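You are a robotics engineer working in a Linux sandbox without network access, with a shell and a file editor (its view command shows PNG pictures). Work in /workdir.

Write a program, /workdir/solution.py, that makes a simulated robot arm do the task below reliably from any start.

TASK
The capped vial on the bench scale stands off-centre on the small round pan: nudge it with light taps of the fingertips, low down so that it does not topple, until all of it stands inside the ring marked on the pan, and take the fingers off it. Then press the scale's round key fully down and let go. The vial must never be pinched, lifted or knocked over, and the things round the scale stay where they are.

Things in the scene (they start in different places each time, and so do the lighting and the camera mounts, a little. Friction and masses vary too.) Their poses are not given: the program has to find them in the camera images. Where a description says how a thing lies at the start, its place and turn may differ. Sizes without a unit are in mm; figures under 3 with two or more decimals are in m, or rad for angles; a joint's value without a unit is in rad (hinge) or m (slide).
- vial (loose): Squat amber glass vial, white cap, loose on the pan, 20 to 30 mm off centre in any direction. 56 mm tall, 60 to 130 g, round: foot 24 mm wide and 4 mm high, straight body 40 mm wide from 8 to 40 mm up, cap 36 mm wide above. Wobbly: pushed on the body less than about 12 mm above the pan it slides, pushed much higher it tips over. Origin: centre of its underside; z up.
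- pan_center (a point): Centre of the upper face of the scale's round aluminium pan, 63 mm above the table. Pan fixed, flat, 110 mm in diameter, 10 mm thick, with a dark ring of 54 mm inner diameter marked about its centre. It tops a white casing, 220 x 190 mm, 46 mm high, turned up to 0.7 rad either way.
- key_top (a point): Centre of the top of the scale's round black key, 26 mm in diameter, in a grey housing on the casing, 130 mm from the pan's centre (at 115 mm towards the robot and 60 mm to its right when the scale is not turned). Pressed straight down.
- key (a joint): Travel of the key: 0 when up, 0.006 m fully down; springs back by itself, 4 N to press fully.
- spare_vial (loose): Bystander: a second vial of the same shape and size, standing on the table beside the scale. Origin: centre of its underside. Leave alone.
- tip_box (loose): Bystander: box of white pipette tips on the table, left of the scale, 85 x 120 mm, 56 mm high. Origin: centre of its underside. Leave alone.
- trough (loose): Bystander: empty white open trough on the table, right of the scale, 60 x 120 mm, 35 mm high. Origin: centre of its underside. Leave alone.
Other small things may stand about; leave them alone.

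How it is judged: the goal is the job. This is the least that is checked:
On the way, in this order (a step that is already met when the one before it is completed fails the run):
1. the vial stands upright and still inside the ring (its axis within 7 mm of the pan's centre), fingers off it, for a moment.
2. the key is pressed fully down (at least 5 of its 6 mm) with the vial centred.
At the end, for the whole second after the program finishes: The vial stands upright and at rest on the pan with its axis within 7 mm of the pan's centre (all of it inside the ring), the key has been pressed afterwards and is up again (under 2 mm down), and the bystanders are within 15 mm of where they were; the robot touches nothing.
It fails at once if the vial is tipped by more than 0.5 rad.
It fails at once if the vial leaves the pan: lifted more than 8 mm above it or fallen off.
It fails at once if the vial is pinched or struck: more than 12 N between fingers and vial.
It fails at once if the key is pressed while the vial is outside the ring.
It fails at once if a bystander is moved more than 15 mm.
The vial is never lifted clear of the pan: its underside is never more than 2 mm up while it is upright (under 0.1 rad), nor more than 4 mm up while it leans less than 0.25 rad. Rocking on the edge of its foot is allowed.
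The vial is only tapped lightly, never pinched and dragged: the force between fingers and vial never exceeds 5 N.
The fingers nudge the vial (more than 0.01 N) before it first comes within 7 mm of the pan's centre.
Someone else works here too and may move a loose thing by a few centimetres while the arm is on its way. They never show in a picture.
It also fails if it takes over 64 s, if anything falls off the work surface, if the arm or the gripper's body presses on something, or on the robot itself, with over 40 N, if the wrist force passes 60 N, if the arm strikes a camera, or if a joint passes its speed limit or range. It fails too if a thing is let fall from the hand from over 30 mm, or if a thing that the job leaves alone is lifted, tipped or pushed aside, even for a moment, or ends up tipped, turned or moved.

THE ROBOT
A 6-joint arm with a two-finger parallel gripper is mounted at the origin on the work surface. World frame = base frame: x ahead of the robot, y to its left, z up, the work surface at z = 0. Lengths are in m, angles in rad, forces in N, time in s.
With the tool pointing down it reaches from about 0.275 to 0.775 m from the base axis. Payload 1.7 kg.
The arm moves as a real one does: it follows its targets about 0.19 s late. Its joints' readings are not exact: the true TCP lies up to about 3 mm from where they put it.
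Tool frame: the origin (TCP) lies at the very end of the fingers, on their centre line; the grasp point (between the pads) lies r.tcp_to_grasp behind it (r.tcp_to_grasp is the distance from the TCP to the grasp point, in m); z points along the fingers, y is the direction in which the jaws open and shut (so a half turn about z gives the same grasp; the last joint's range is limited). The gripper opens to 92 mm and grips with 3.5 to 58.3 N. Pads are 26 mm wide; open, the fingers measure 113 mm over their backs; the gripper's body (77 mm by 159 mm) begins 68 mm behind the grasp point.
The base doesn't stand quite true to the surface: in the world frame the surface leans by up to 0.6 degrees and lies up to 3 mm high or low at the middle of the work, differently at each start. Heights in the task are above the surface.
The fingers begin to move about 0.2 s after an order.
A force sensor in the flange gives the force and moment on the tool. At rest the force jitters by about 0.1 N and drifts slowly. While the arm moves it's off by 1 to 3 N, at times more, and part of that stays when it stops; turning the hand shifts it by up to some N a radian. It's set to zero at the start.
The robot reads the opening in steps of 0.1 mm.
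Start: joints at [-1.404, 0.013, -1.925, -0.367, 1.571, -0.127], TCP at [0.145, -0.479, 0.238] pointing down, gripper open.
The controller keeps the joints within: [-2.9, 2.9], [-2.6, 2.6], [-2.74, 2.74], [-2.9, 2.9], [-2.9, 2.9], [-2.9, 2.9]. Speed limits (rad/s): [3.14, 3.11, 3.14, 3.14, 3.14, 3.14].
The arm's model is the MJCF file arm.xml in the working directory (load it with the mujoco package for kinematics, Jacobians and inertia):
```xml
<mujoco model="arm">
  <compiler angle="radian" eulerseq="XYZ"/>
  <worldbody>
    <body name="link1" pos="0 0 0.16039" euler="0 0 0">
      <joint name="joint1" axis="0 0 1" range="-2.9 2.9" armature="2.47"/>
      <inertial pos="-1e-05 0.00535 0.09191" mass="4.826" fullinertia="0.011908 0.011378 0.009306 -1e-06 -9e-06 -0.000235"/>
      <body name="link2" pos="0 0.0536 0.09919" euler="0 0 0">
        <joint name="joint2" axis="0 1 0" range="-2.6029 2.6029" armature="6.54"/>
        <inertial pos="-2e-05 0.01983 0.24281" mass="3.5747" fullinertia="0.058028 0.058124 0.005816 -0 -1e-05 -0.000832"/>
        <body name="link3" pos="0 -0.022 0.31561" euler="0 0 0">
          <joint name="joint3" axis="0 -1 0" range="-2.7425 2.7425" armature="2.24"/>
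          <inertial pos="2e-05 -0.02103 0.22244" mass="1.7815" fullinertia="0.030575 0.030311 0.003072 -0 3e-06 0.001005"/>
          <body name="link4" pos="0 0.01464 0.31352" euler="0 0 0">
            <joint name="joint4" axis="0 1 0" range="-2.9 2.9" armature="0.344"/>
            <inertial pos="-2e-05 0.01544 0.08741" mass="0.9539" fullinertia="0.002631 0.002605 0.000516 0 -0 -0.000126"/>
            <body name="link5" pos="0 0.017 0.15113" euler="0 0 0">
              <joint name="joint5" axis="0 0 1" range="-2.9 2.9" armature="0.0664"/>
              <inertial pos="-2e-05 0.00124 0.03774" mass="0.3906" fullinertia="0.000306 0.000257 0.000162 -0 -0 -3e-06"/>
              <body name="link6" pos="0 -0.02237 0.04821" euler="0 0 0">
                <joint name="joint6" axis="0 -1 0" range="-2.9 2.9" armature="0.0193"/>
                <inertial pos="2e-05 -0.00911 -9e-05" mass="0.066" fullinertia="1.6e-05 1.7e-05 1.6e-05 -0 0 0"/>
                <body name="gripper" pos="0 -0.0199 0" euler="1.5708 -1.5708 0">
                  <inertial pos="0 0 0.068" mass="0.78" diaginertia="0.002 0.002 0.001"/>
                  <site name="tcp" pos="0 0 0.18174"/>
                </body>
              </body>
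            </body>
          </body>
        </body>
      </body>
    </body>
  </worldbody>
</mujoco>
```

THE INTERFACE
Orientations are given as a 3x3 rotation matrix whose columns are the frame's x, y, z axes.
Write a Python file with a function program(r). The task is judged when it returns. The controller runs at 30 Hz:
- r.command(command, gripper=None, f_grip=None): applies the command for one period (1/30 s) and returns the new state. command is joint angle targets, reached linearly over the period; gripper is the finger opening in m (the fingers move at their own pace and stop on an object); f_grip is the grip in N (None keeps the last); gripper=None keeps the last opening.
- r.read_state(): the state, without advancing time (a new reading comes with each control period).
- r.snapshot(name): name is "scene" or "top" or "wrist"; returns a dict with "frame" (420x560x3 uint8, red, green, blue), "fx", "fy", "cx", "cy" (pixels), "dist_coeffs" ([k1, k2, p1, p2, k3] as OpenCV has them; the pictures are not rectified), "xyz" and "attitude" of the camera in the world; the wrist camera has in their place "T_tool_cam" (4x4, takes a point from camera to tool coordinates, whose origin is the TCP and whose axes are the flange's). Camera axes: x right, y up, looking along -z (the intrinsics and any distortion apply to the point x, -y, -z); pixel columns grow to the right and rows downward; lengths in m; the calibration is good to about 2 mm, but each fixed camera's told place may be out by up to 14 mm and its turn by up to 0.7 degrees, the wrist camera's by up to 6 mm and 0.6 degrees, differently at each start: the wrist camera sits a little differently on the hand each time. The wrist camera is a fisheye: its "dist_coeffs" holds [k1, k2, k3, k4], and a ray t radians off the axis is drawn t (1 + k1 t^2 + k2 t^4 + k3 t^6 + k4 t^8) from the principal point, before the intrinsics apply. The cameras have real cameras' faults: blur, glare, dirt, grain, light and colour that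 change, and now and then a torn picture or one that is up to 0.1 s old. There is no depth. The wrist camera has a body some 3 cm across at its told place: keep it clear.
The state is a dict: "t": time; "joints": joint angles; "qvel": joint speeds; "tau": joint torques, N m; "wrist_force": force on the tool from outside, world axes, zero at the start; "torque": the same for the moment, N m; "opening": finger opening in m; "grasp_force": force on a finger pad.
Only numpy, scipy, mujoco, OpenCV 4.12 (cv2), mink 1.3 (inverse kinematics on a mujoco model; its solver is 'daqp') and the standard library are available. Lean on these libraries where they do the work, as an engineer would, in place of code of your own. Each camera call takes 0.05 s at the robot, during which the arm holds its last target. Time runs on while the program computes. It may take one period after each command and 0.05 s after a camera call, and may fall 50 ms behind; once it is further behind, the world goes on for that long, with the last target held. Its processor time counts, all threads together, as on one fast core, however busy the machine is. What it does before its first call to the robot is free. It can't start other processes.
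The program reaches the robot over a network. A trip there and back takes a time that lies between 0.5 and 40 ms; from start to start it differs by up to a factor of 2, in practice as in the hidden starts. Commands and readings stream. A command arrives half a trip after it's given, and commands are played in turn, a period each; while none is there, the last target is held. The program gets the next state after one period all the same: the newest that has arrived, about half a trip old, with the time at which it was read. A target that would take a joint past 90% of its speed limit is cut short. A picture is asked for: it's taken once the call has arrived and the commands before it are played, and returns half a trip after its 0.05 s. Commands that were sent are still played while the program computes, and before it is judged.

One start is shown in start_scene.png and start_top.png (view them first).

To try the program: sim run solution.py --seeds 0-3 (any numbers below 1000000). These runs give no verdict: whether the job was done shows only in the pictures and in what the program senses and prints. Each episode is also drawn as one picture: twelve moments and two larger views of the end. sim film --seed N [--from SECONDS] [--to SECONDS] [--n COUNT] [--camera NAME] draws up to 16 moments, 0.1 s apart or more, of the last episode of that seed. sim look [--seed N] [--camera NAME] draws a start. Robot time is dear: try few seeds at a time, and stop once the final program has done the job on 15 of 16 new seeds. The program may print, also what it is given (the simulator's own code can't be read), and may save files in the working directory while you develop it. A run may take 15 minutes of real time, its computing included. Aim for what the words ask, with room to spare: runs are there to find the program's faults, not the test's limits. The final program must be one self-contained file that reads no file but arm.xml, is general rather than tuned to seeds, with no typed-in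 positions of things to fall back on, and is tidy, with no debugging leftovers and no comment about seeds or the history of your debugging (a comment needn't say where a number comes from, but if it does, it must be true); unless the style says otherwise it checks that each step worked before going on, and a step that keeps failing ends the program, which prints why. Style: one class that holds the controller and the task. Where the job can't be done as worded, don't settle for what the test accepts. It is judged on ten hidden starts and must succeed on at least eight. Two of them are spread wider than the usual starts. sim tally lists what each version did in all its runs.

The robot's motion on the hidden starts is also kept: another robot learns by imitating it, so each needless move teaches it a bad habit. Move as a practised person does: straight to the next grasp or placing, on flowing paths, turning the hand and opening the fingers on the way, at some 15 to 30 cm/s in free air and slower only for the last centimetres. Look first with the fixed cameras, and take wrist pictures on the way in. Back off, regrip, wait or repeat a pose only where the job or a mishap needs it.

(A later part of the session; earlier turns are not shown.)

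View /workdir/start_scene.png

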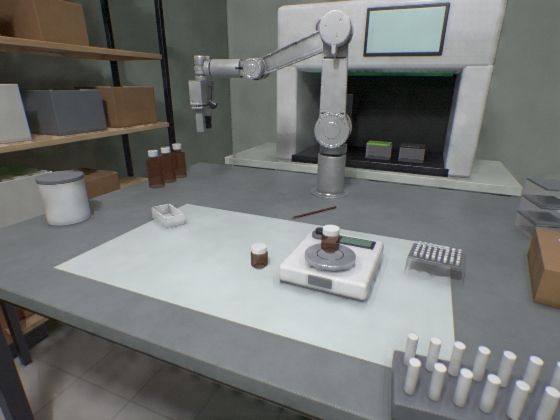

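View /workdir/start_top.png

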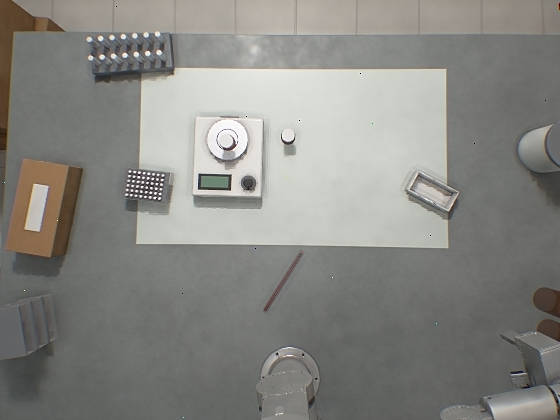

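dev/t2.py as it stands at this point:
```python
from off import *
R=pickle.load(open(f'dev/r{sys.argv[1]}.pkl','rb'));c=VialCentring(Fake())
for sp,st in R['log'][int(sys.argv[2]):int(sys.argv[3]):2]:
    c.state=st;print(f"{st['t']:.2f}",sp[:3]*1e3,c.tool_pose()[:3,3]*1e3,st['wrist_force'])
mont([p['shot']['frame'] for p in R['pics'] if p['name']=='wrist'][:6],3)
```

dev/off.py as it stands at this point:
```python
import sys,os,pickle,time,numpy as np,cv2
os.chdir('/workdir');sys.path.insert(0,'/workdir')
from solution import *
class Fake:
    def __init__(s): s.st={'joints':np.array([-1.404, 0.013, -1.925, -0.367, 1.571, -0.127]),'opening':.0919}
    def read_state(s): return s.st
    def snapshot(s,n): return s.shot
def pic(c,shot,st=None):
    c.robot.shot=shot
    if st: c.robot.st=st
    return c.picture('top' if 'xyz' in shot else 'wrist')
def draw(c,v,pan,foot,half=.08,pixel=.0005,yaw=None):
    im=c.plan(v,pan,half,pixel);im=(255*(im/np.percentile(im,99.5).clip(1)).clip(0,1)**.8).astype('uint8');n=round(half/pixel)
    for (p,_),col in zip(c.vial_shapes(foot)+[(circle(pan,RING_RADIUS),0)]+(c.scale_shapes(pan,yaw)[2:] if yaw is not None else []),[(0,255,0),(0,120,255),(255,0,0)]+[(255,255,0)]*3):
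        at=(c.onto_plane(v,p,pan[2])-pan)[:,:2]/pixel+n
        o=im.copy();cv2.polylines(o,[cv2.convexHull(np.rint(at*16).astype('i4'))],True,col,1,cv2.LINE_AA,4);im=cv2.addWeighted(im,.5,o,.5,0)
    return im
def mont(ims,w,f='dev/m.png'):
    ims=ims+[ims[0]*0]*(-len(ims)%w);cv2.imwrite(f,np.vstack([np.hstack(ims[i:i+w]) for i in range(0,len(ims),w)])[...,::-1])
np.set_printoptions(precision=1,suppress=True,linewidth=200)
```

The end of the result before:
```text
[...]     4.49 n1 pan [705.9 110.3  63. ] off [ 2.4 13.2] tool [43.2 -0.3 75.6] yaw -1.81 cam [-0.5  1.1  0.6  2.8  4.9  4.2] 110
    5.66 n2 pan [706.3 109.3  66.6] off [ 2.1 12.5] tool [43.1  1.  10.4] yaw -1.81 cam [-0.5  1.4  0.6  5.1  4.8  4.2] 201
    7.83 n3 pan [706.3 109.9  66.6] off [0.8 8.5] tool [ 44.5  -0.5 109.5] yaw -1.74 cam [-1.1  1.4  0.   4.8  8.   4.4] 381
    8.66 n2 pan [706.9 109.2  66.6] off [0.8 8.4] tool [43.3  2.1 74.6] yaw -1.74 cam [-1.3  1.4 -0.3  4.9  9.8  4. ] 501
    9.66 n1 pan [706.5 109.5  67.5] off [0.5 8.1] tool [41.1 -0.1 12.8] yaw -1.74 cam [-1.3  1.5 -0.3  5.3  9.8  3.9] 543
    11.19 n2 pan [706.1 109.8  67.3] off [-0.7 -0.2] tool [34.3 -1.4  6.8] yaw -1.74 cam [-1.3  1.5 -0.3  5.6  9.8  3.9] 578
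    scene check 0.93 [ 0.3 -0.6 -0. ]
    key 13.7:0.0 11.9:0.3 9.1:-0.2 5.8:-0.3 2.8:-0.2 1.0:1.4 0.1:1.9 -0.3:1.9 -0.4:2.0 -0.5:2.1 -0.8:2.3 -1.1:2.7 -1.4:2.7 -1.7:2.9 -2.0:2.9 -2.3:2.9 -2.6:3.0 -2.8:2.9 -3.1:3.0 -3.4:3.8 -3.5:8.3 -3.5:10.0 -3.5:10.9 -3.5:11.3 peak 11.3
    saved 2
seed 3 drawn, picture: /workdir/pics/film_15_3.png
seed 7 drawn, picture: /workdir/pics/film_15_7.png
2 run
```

```bash
cd /workdir/dev; python t2.py 2 128 200; cat > t4.py <<'E'
from off import *
ims=[]
for k in sys.argv[1:]:
  R=pickle.load(open(f'dev/r{k}.pkl','rb'));c=VialCentring(Fake());P=[p for p in R['pics'] if p['name']=='wrist']
  for i,p in enumerate(P):
    v=SimpleNamespace(**p['view']);pan=next((q['pan'] for q in P[i:]+P[::-1] if 'pan' in q),None)
    if pan is None: pan=c.find_scale(SimpleNamespace(**R['pics'][0]['view']))[1]
    s,pp=c.find_ring(v,pan,.055);sv,f=c.find_vial(v,pp,.001);sr,ce=c.fit_ring(v,pp,f)
    print(k,i,f"{p['state']['t']:.2f} {s:.2f} {sv:.2f} {sr:.2f}",ce*1e3,(f-pp)[:2]*1e3,'pan' in p,v.rgb.mean().round());ims.append(draw(c,v,pp,f,.07,.0005))
mont(ims,6)
E
python t4.py 1 2
```

View /workdir/dev/m.png

```text
4.56 [719.5 165.9 136.7] [718.9 165.7 136.9] [-0.2 -1.3  0.4]
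4.62 [719.  165.3 134.9] [719.4 165.9 137.1] [-0.1 -0.9  0.8]
4.69 [718.2 164.4 130.4] [719.8 166.  137.3] [ 0.3 -1.   0.9]
4.76 [717.5 163.7 123. ] [719.7 166.  136.6] [-0.1 -1.5  0.8]
4.83 [717.4 163.5 113.2] [719.3 165.9 134.4] [-0.  -1.   0.8]
4.89 [717.4 163.5 102.4] [718.7 165.8 129.9] [-0.3 -1.7  1.3]
4.96 [717.4 163.5  92.3] [718.  165.7 122.3] [ 0.2 -1.2  1.7]
5.03 [717.4 163.5  84.2] [717.4 165.6 112.3] [ 0.3 -1.1  0.9]
5.09 [717.4 163.5  79. ] [716.9 165.5 101.6] [-0.1 -0.4  0.4]
5.16 [717.4 163.5  76.5] [716.4 165.4  91.6] [ 0.2 -1.5 -0.9]
5.22 [717.4 163.5  76. ] [716.1 165.4  83.7] [-0.1 -1.5 -0.1]
5.29 [717.4 163.5  76. ] [716.  165.4  78.7] [-0.3 -1.7 -0.5]
5.36 [717.4 163.5  76. ] [716.3 165.4  76.7] [ 0.1 -1.6 -0.2]
5.42 [717.4 163.5  76. ] [716.8 165.2  76.5] [ 0.2 -0.9 -0.2]
5.56 [717.4 163.5  76. ] [717.5 164.4  76.9] [-0.2 -0.8 -0.3]
5.69 [717.4 163.5  76. ] [717.7 163.8  77. ] [ 0.5 -1.2  0.2]
5.76 [717.3 163.1  75.8] [717.6 163.7  76.9] [ 0.4 -1.   0.1]
5.83 [717.2 162.   75.1] [717.5 163.6  76.6] [-0.1 -1.   0.2]
5.89 [716.9 160.2  74.1] [717.4 163.4  76.2] [ 0.3 -0.7  0.2]
5.96 [716.6 158.2  73. ] [717.4 162.8  75.7] [-0.2 -1.1  0.4]
6.03 [716.4 156.6  72.1] [717.2 161.5  74.8] [ 0.5 -0.9  0.6]
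6.09 [716.2 155.1  71.7] [716.8 159.8  73.5] [ 0.1 -1.2  0.1]
6.16 [715.9 153.2  71.6] [716.4 158.   72.1] [ 0.6 -0.9  0.3]
6.22 [715.4 150.6  71.6] [716.  156.3  70.8] [ 0.1 -0.9  0.3]
6.29 [715.  148.   71.6] [715.5 154.6  69.5] [-0.7 -0.8  1.1]
6.36 [714.8 146.9  71.7] [715.3 153.1  68.9] [-0.   3.1  3.8]
6.42 [715.  147.7  72.9] [714.8 150.8  69. ] [0.6 0.1 1.3]
6.49 [715.5 149.5  77.1] [714.3 148.4  69.3] [ 0.2 -0.6  0.5]
6.56 [715.9 151.6  85.1] [714.4 147.4  70.3] [ 0.6 -0.9 -0. ]
6.62 [716.2 152.6  96.4] [714.4 147.4  72.3] [ 0.7 -1.7  0.1]
6.69 [716.2 152.7 109.4] [714.1 147.4  76.3] [ 0.2 -0.7 -1.8]
6.76 [716.2 152.7 121.8] [715.  147.7  84.8] [ 0.5 -2.6 -1. ]
6.83 [716.2 152.7 131.6] [716.  148.4  96.8] [-0.  -1.8 -0.6]
6.89 [716.2 152.8 137.7] [716.8 148.9 109.7] [ 0.5 -1.3 -0.7]
6.96 [716.2 153.2 141.8] [717.3 149.1 121.8] [-0.8 -2.2  0.4]
7.03 [716.1 154.5 147.1] [717.7 149.3 131.5] [ 0.  -1.1  0.7]
1 0 3.12 0.59 0.80 0.64 [630.4   4.3  61.6] [-12.1  -1.9] True 43.0
1 1 3.81 0.53 0.88 0.62 [629.6   3.6  58.6] [-11.8  -1.9] True 41.0
1 2 4.83 0.52 0.93 0.62 [630.4   1.8  62.9] [-12.1  -2.1] True 40.0
1 3 6.21 0.48 0.93 0.59 [630.3   1.6  63.6] [-5.  -3.3] True 38.0
1 4 7.29 0.45 0.87 0.55 [630.2   1.   63.7] [ 0.7 -0.8] True 28.0
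2 0 3.83 0.59 0.66 0.66 [707.7 112.4  64.5] [ 2.9 14. ] True 46.0
2 1 4.49 0.59 0.67 0.64 [705.9 110.3  62.9] [ 2.5 13.2] True 44.0
2 2 5.49 0.50 0.72 0.62 [706.9 109.   66.9] [ 2.1 12.9] False 47.0
2 3 5.66 0.52 0.68 0.62 [706.3 109.3  66.6] [ 2.3 12.9] True 47.0
2 4 7.49 0.61 0.52 0.64 [706.9 110.9  69.4] [0.8 8.8] False 43.0
2 5 7.66 0.63 0.62 0.64 [706.  109.9  66.5] [0.9 8.3] False 61.0
2 6 7.83 0.64 0.61 0.64 [706.3 109.9  66.9] [0.8 8.5] True 44.0
2 7 8.49 0.56 0.51 0.61 [705.7 109.6  63.2] [1.  8.3] False 44.0
2 8 8.66 0.60 0.60 0.62 [706.9 109.2  67.4] [1.  8.5] True 44.0
2 9 9.66 0.49 0.74 0.59 [706.5 109.5  67.5] [0.5 8.3] True 47.0
2 10 11.03 0.42 0.02 0.60 [706.2 110.3  68.2] [-30.3 -63.8] False 20.0
2 11 11.19 0.44 0.82 0.56 [706.1 109.8  67.3] [-0.8 -0.3] True 47.0
```

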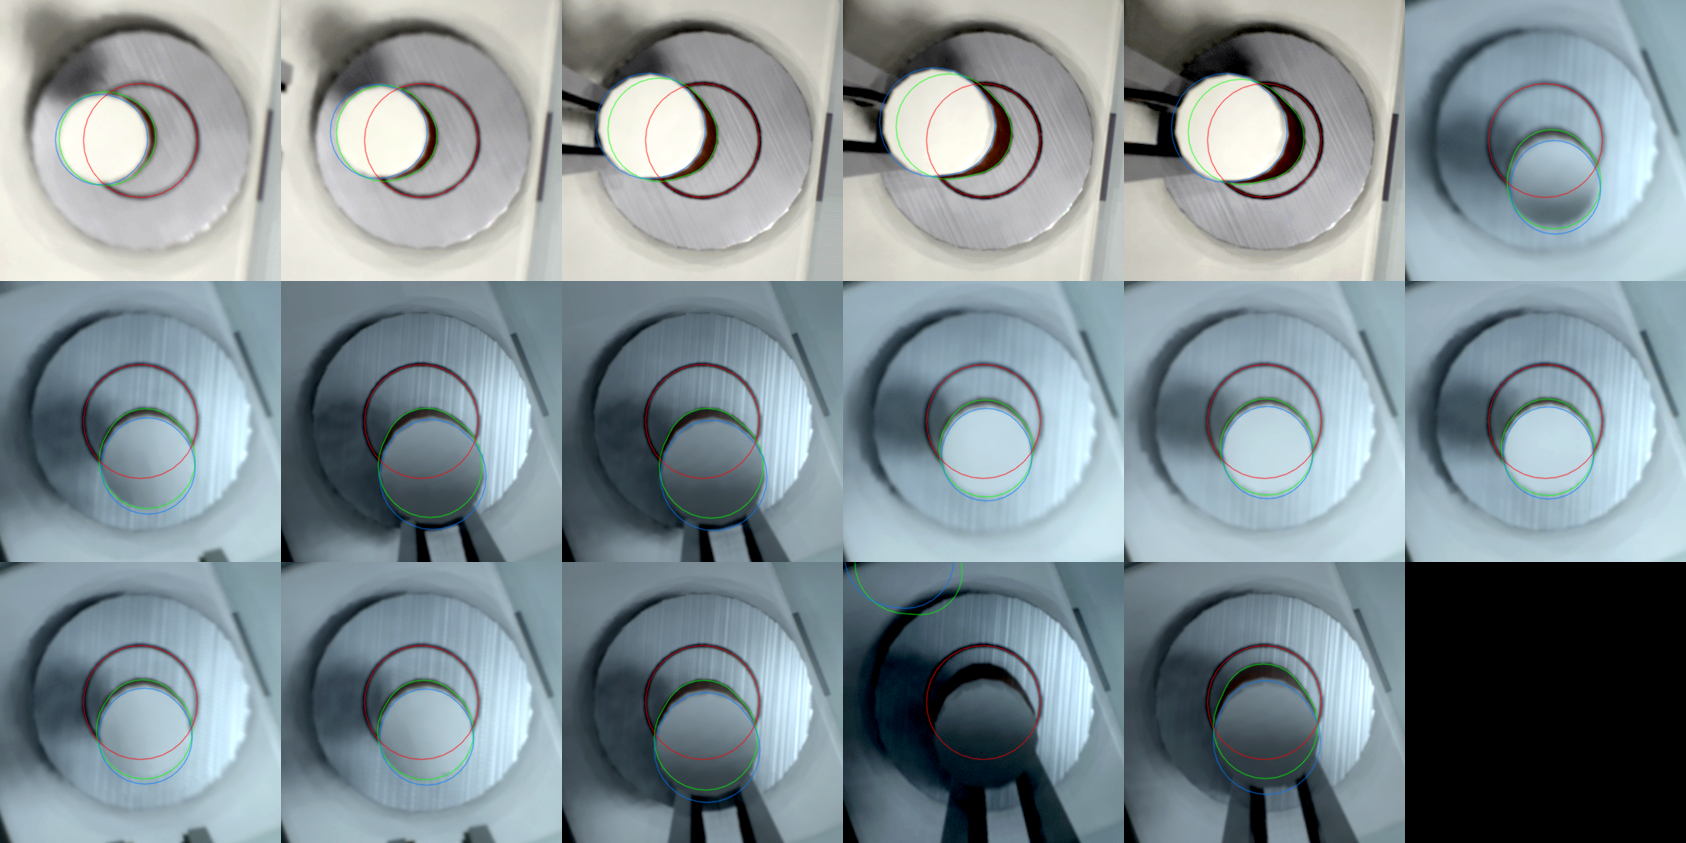

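```bash
cd /workdir/dev; cat > t5.py <<'E'
from off import *
import matplotlib
E
python -c "import matplotlib" ; cat > t5.py <<'E'
from off import *
def cmds(R):
    f=Fake();f.command=lambda q,gripper=None:f.st;c=VialCentring(f);Q=[]
    for sp,st in R['log']: c.goal=sp;c.step();Q.append(c.planned.q.copy())
    return np.array(Q)
ims=[]
for k in sys.argv[1:]:
    R=pickle.load(open(f'dev/r{k}.pkl','rb'));Q=np.array(R['q']) if 'q' in R else cmds(R);t=np.array([s['t'] for _,s in R['log']]);q=np.array([s['joints'] for _,s in R['log']])
    row=[]
    for j in range(4):
        im=np.full((250,1800,3),255,'u1');e=(np.interp(t-.19,t,Q[:,j])-q[:,j])*1e3;v=np.gradient(np.interp(t-.19,t,Q[:,j]),t)*1e3
        cv2.line(im,(0,125),(1800,125),(200,200,200))
        for y in(-5,5):cv2.line(im,(0,125+y*12),(1800,125+y*12),(230,230,230))
        for y,col in((e*12,(255,0,0)),(v.clip(-100,100),(0,0,255))): cv2.polylines(im,[np.c_[(t-2)*150,125-y].astype('i4')],False,col,1,cv2.LINE_AA)
        ims.append(im)
mont(ims,1)
E
python t5.py 2 0
```

View /workdir/dev/m.png

```text
Traceback (most recent call last):
  File "<string>", line 1, in <module>
    import matplotlib
ModuleNotFoundError: No module named 'matplotlib'
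```

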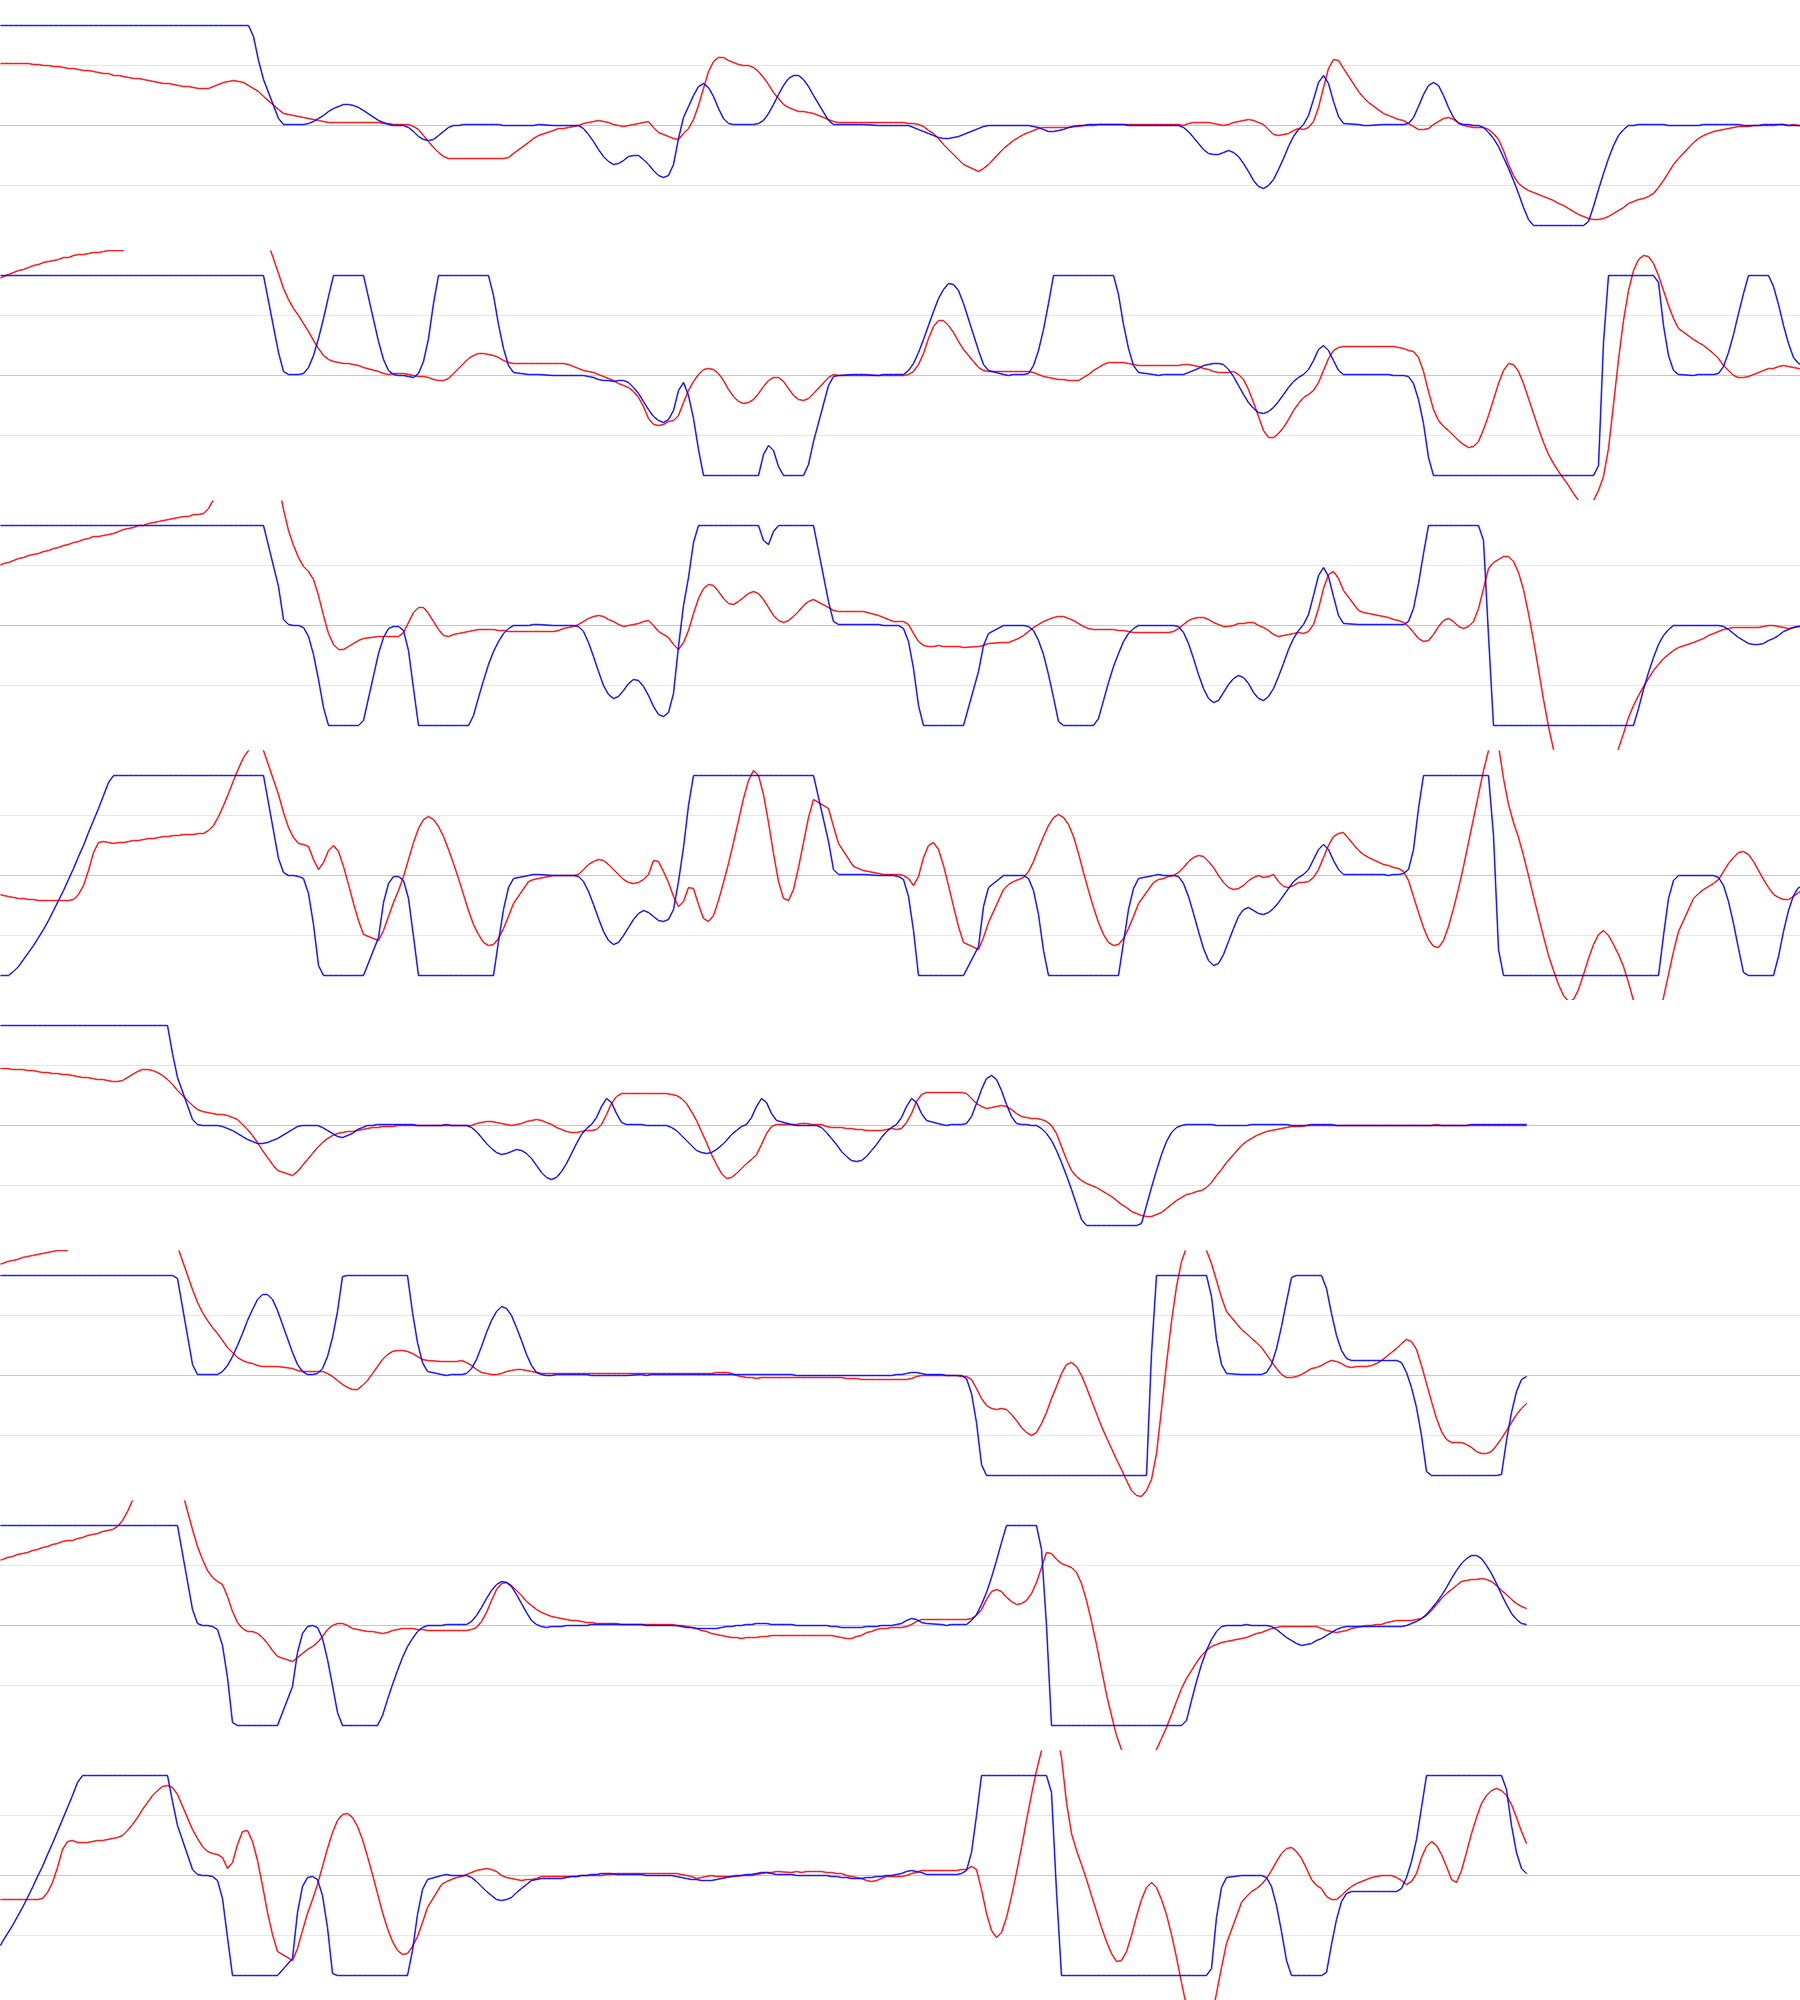

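```bash
cd /workdir/dev; cat > t6.py <<'E'
from off import *
exec(open('dev/t5.py').read().split('ims=[]')[0])
for k in (0,1,2):
    R=pickle.load(open(f'dev/r{k}.pkl','rb'));Q=cmds(R);t=np.array([s['t'] for _,s in R['log']]);q=np.array([s['joints'] for _,s in R['log']])
    T=np.arange(2.5,t[-1]-3.2,.005)
    for j in range(4):
        def sim(p):
            d,a,b,tau,f=p;ref=np.interp(T-d,t,Q[:,j])*1e3;x=np.interp(T[0],t,q[:,j])*1e3;I=0;out=[];rf=ref[0]
            for r in ref:
                v=(r-rf)/f;rf+=v*.005;e=rf-x;u=e+I+b*v;x+=np.sign(u)*max(abs(u)-a,0)/b*.005;I+=e/tau*.005;out.append(x)
            m=(t>4.3)&(t<T[-1]);return np.interp(t[m],T,out)-q[m,j]*1e3
        r=least_squares(sim,[.13,2.5,.05,.3,.05],bounds=([0,0,.008,.05,.008],[.3,10,.5,3,.2]),diff_step=1e-2,loss='soft_l1',f_scale=.3)
        print(k,j,[round(float(x),3) for x in r.x],r.fun.std().round(2))
E
python t6.py
```

```text
0 0 [0.127, 3.497, 0.069, 0.228, 0.075] 0.07
0 1 [0.139, 2.762, 0.069, 0.396, 0.065] 0.29
0 2 [0.153, 2.394, 0.05, 0.243, 0.051] 0.33
0 3 [0.103, 2.204, 0.008, 0.33, 0.102] 0.28
1 0 [0.128, 3.533, 0.054, 0.244, 0.089] 0.27
1 1 [0.152, 4.004, 0.057, 0.189, 0.058] 0.58
1 2 [0.135, 2.473, 0.047, 0.152, 0.081] 0.46
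1 3 [0.113, 2.543, 0.008, 0.224, 0.101] 0.44
2 0 [0.143, 3.65, 0.118, 0.254, 0.078] 0.78
2 1 [0.135, 3.899, 0.113, 0.166, 0.076] 0.63
2 2 [0.124, 2.641, 0.047, 0.158, 0.085] 0.63
2 3 [0.105, 2.51, 0.008, 0.215, 0.1] 1.09
```

```bash
cd /workdir/dev; cat > t7.py <<'E'
from off import *
exec(open('dev/t5.py').read().split('ims=[]')[0])
def sim(T,t,Q,d,a,b,tau,f):
    ref=np.interp(T-d,t,Q);x=rf=ref[0];I=0;out=[]
    for r in ref:
        v=(r-rf)/f;rf+=v*.005;e=rf-x;u=e+I+b*v;x+=np.sign(u)*max(abs(u)-a,0)/b*.005;I+=e/tau*.005;out.append(x)
    return np.array(out)
D=[]
for k in (0,1,2):
    R=pickle.load(open(f'dev/r{k}.pkl','rb'));D.append((cmds(R)*1e3,np.array([s['t'] for _,s in R['log']])))
for g,w,tf in [(0,1,.2),(1.5,.5,.22),(2.5,.3,.22),(2.5,.6,.22),(2.5,1,.22),(3.2,.3,.22),(3.2,.6,.22),(3.2,1,.22),(3.2,1.5,.22),(2.5,.6,.35),(2,.6,.35)]:
    o=[]
    for P in ([.14,2.8,.07,.39,.065],[.15,4,.057,.19,.058],[.135,3.9,.11,.17,.07]):
        E=[]
        for Q,t in D:
          for j in (0,1):
            T=np.arange(2.5,t[-1],.005);s=l=0;B=[0]
            for dq in np.diff(Q[:,j]): s=np.clip(s+dq/w,-1,1);B.append(g*(s-l));l+=(s-l)/30/tf
            E.append((sim(T,t,Q[:,j]+B,*P)-sim(T,t,Q[:,j],P[0],0,*P[2:]))[300:])
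        E=np.concatenate(E);o+=[E.std(),abs(E).max()]
    print(g,w,tf,np.array(o))
E
python t7.py
```

```text
0 1 0.2 [1.5 4.4 1.6 5.8 1.5 5.2]
1.5 0.5 0.22 [1.1 2.9 1.1 4.  1.1 3.7]
2.5 0.3 0.22 [0.8 2.4 0.7 2.8 0.8 2.7]
2.5 0.6 0.22 [0.7 2.4 0.7 2.8 0.8 2.8]
2.5 1 0.22 [0.7 2.2 0.7 2.8 0.8 2.7]
3.2 0.3 0.22 [0.5 2.9 0.5 2.5 0.6 2.9]
3.2 0.6 0.22 [0.5 2.9 0.5 2.5 0.6 2.9]
3.2 1 0.22 [0.5 2.7 0.5 2.2 0.6 2.7]
3.2 1.5 0.22 [0.5 2.  0.6 2.4 0.6 2.3]
2.5 0.6 0.35 [0.4 2.3 0.7 2.9 0.8 2.7]
2 0.6 0.35 [0.6 1.9 0.8 3.3 0.9 3.1]
```

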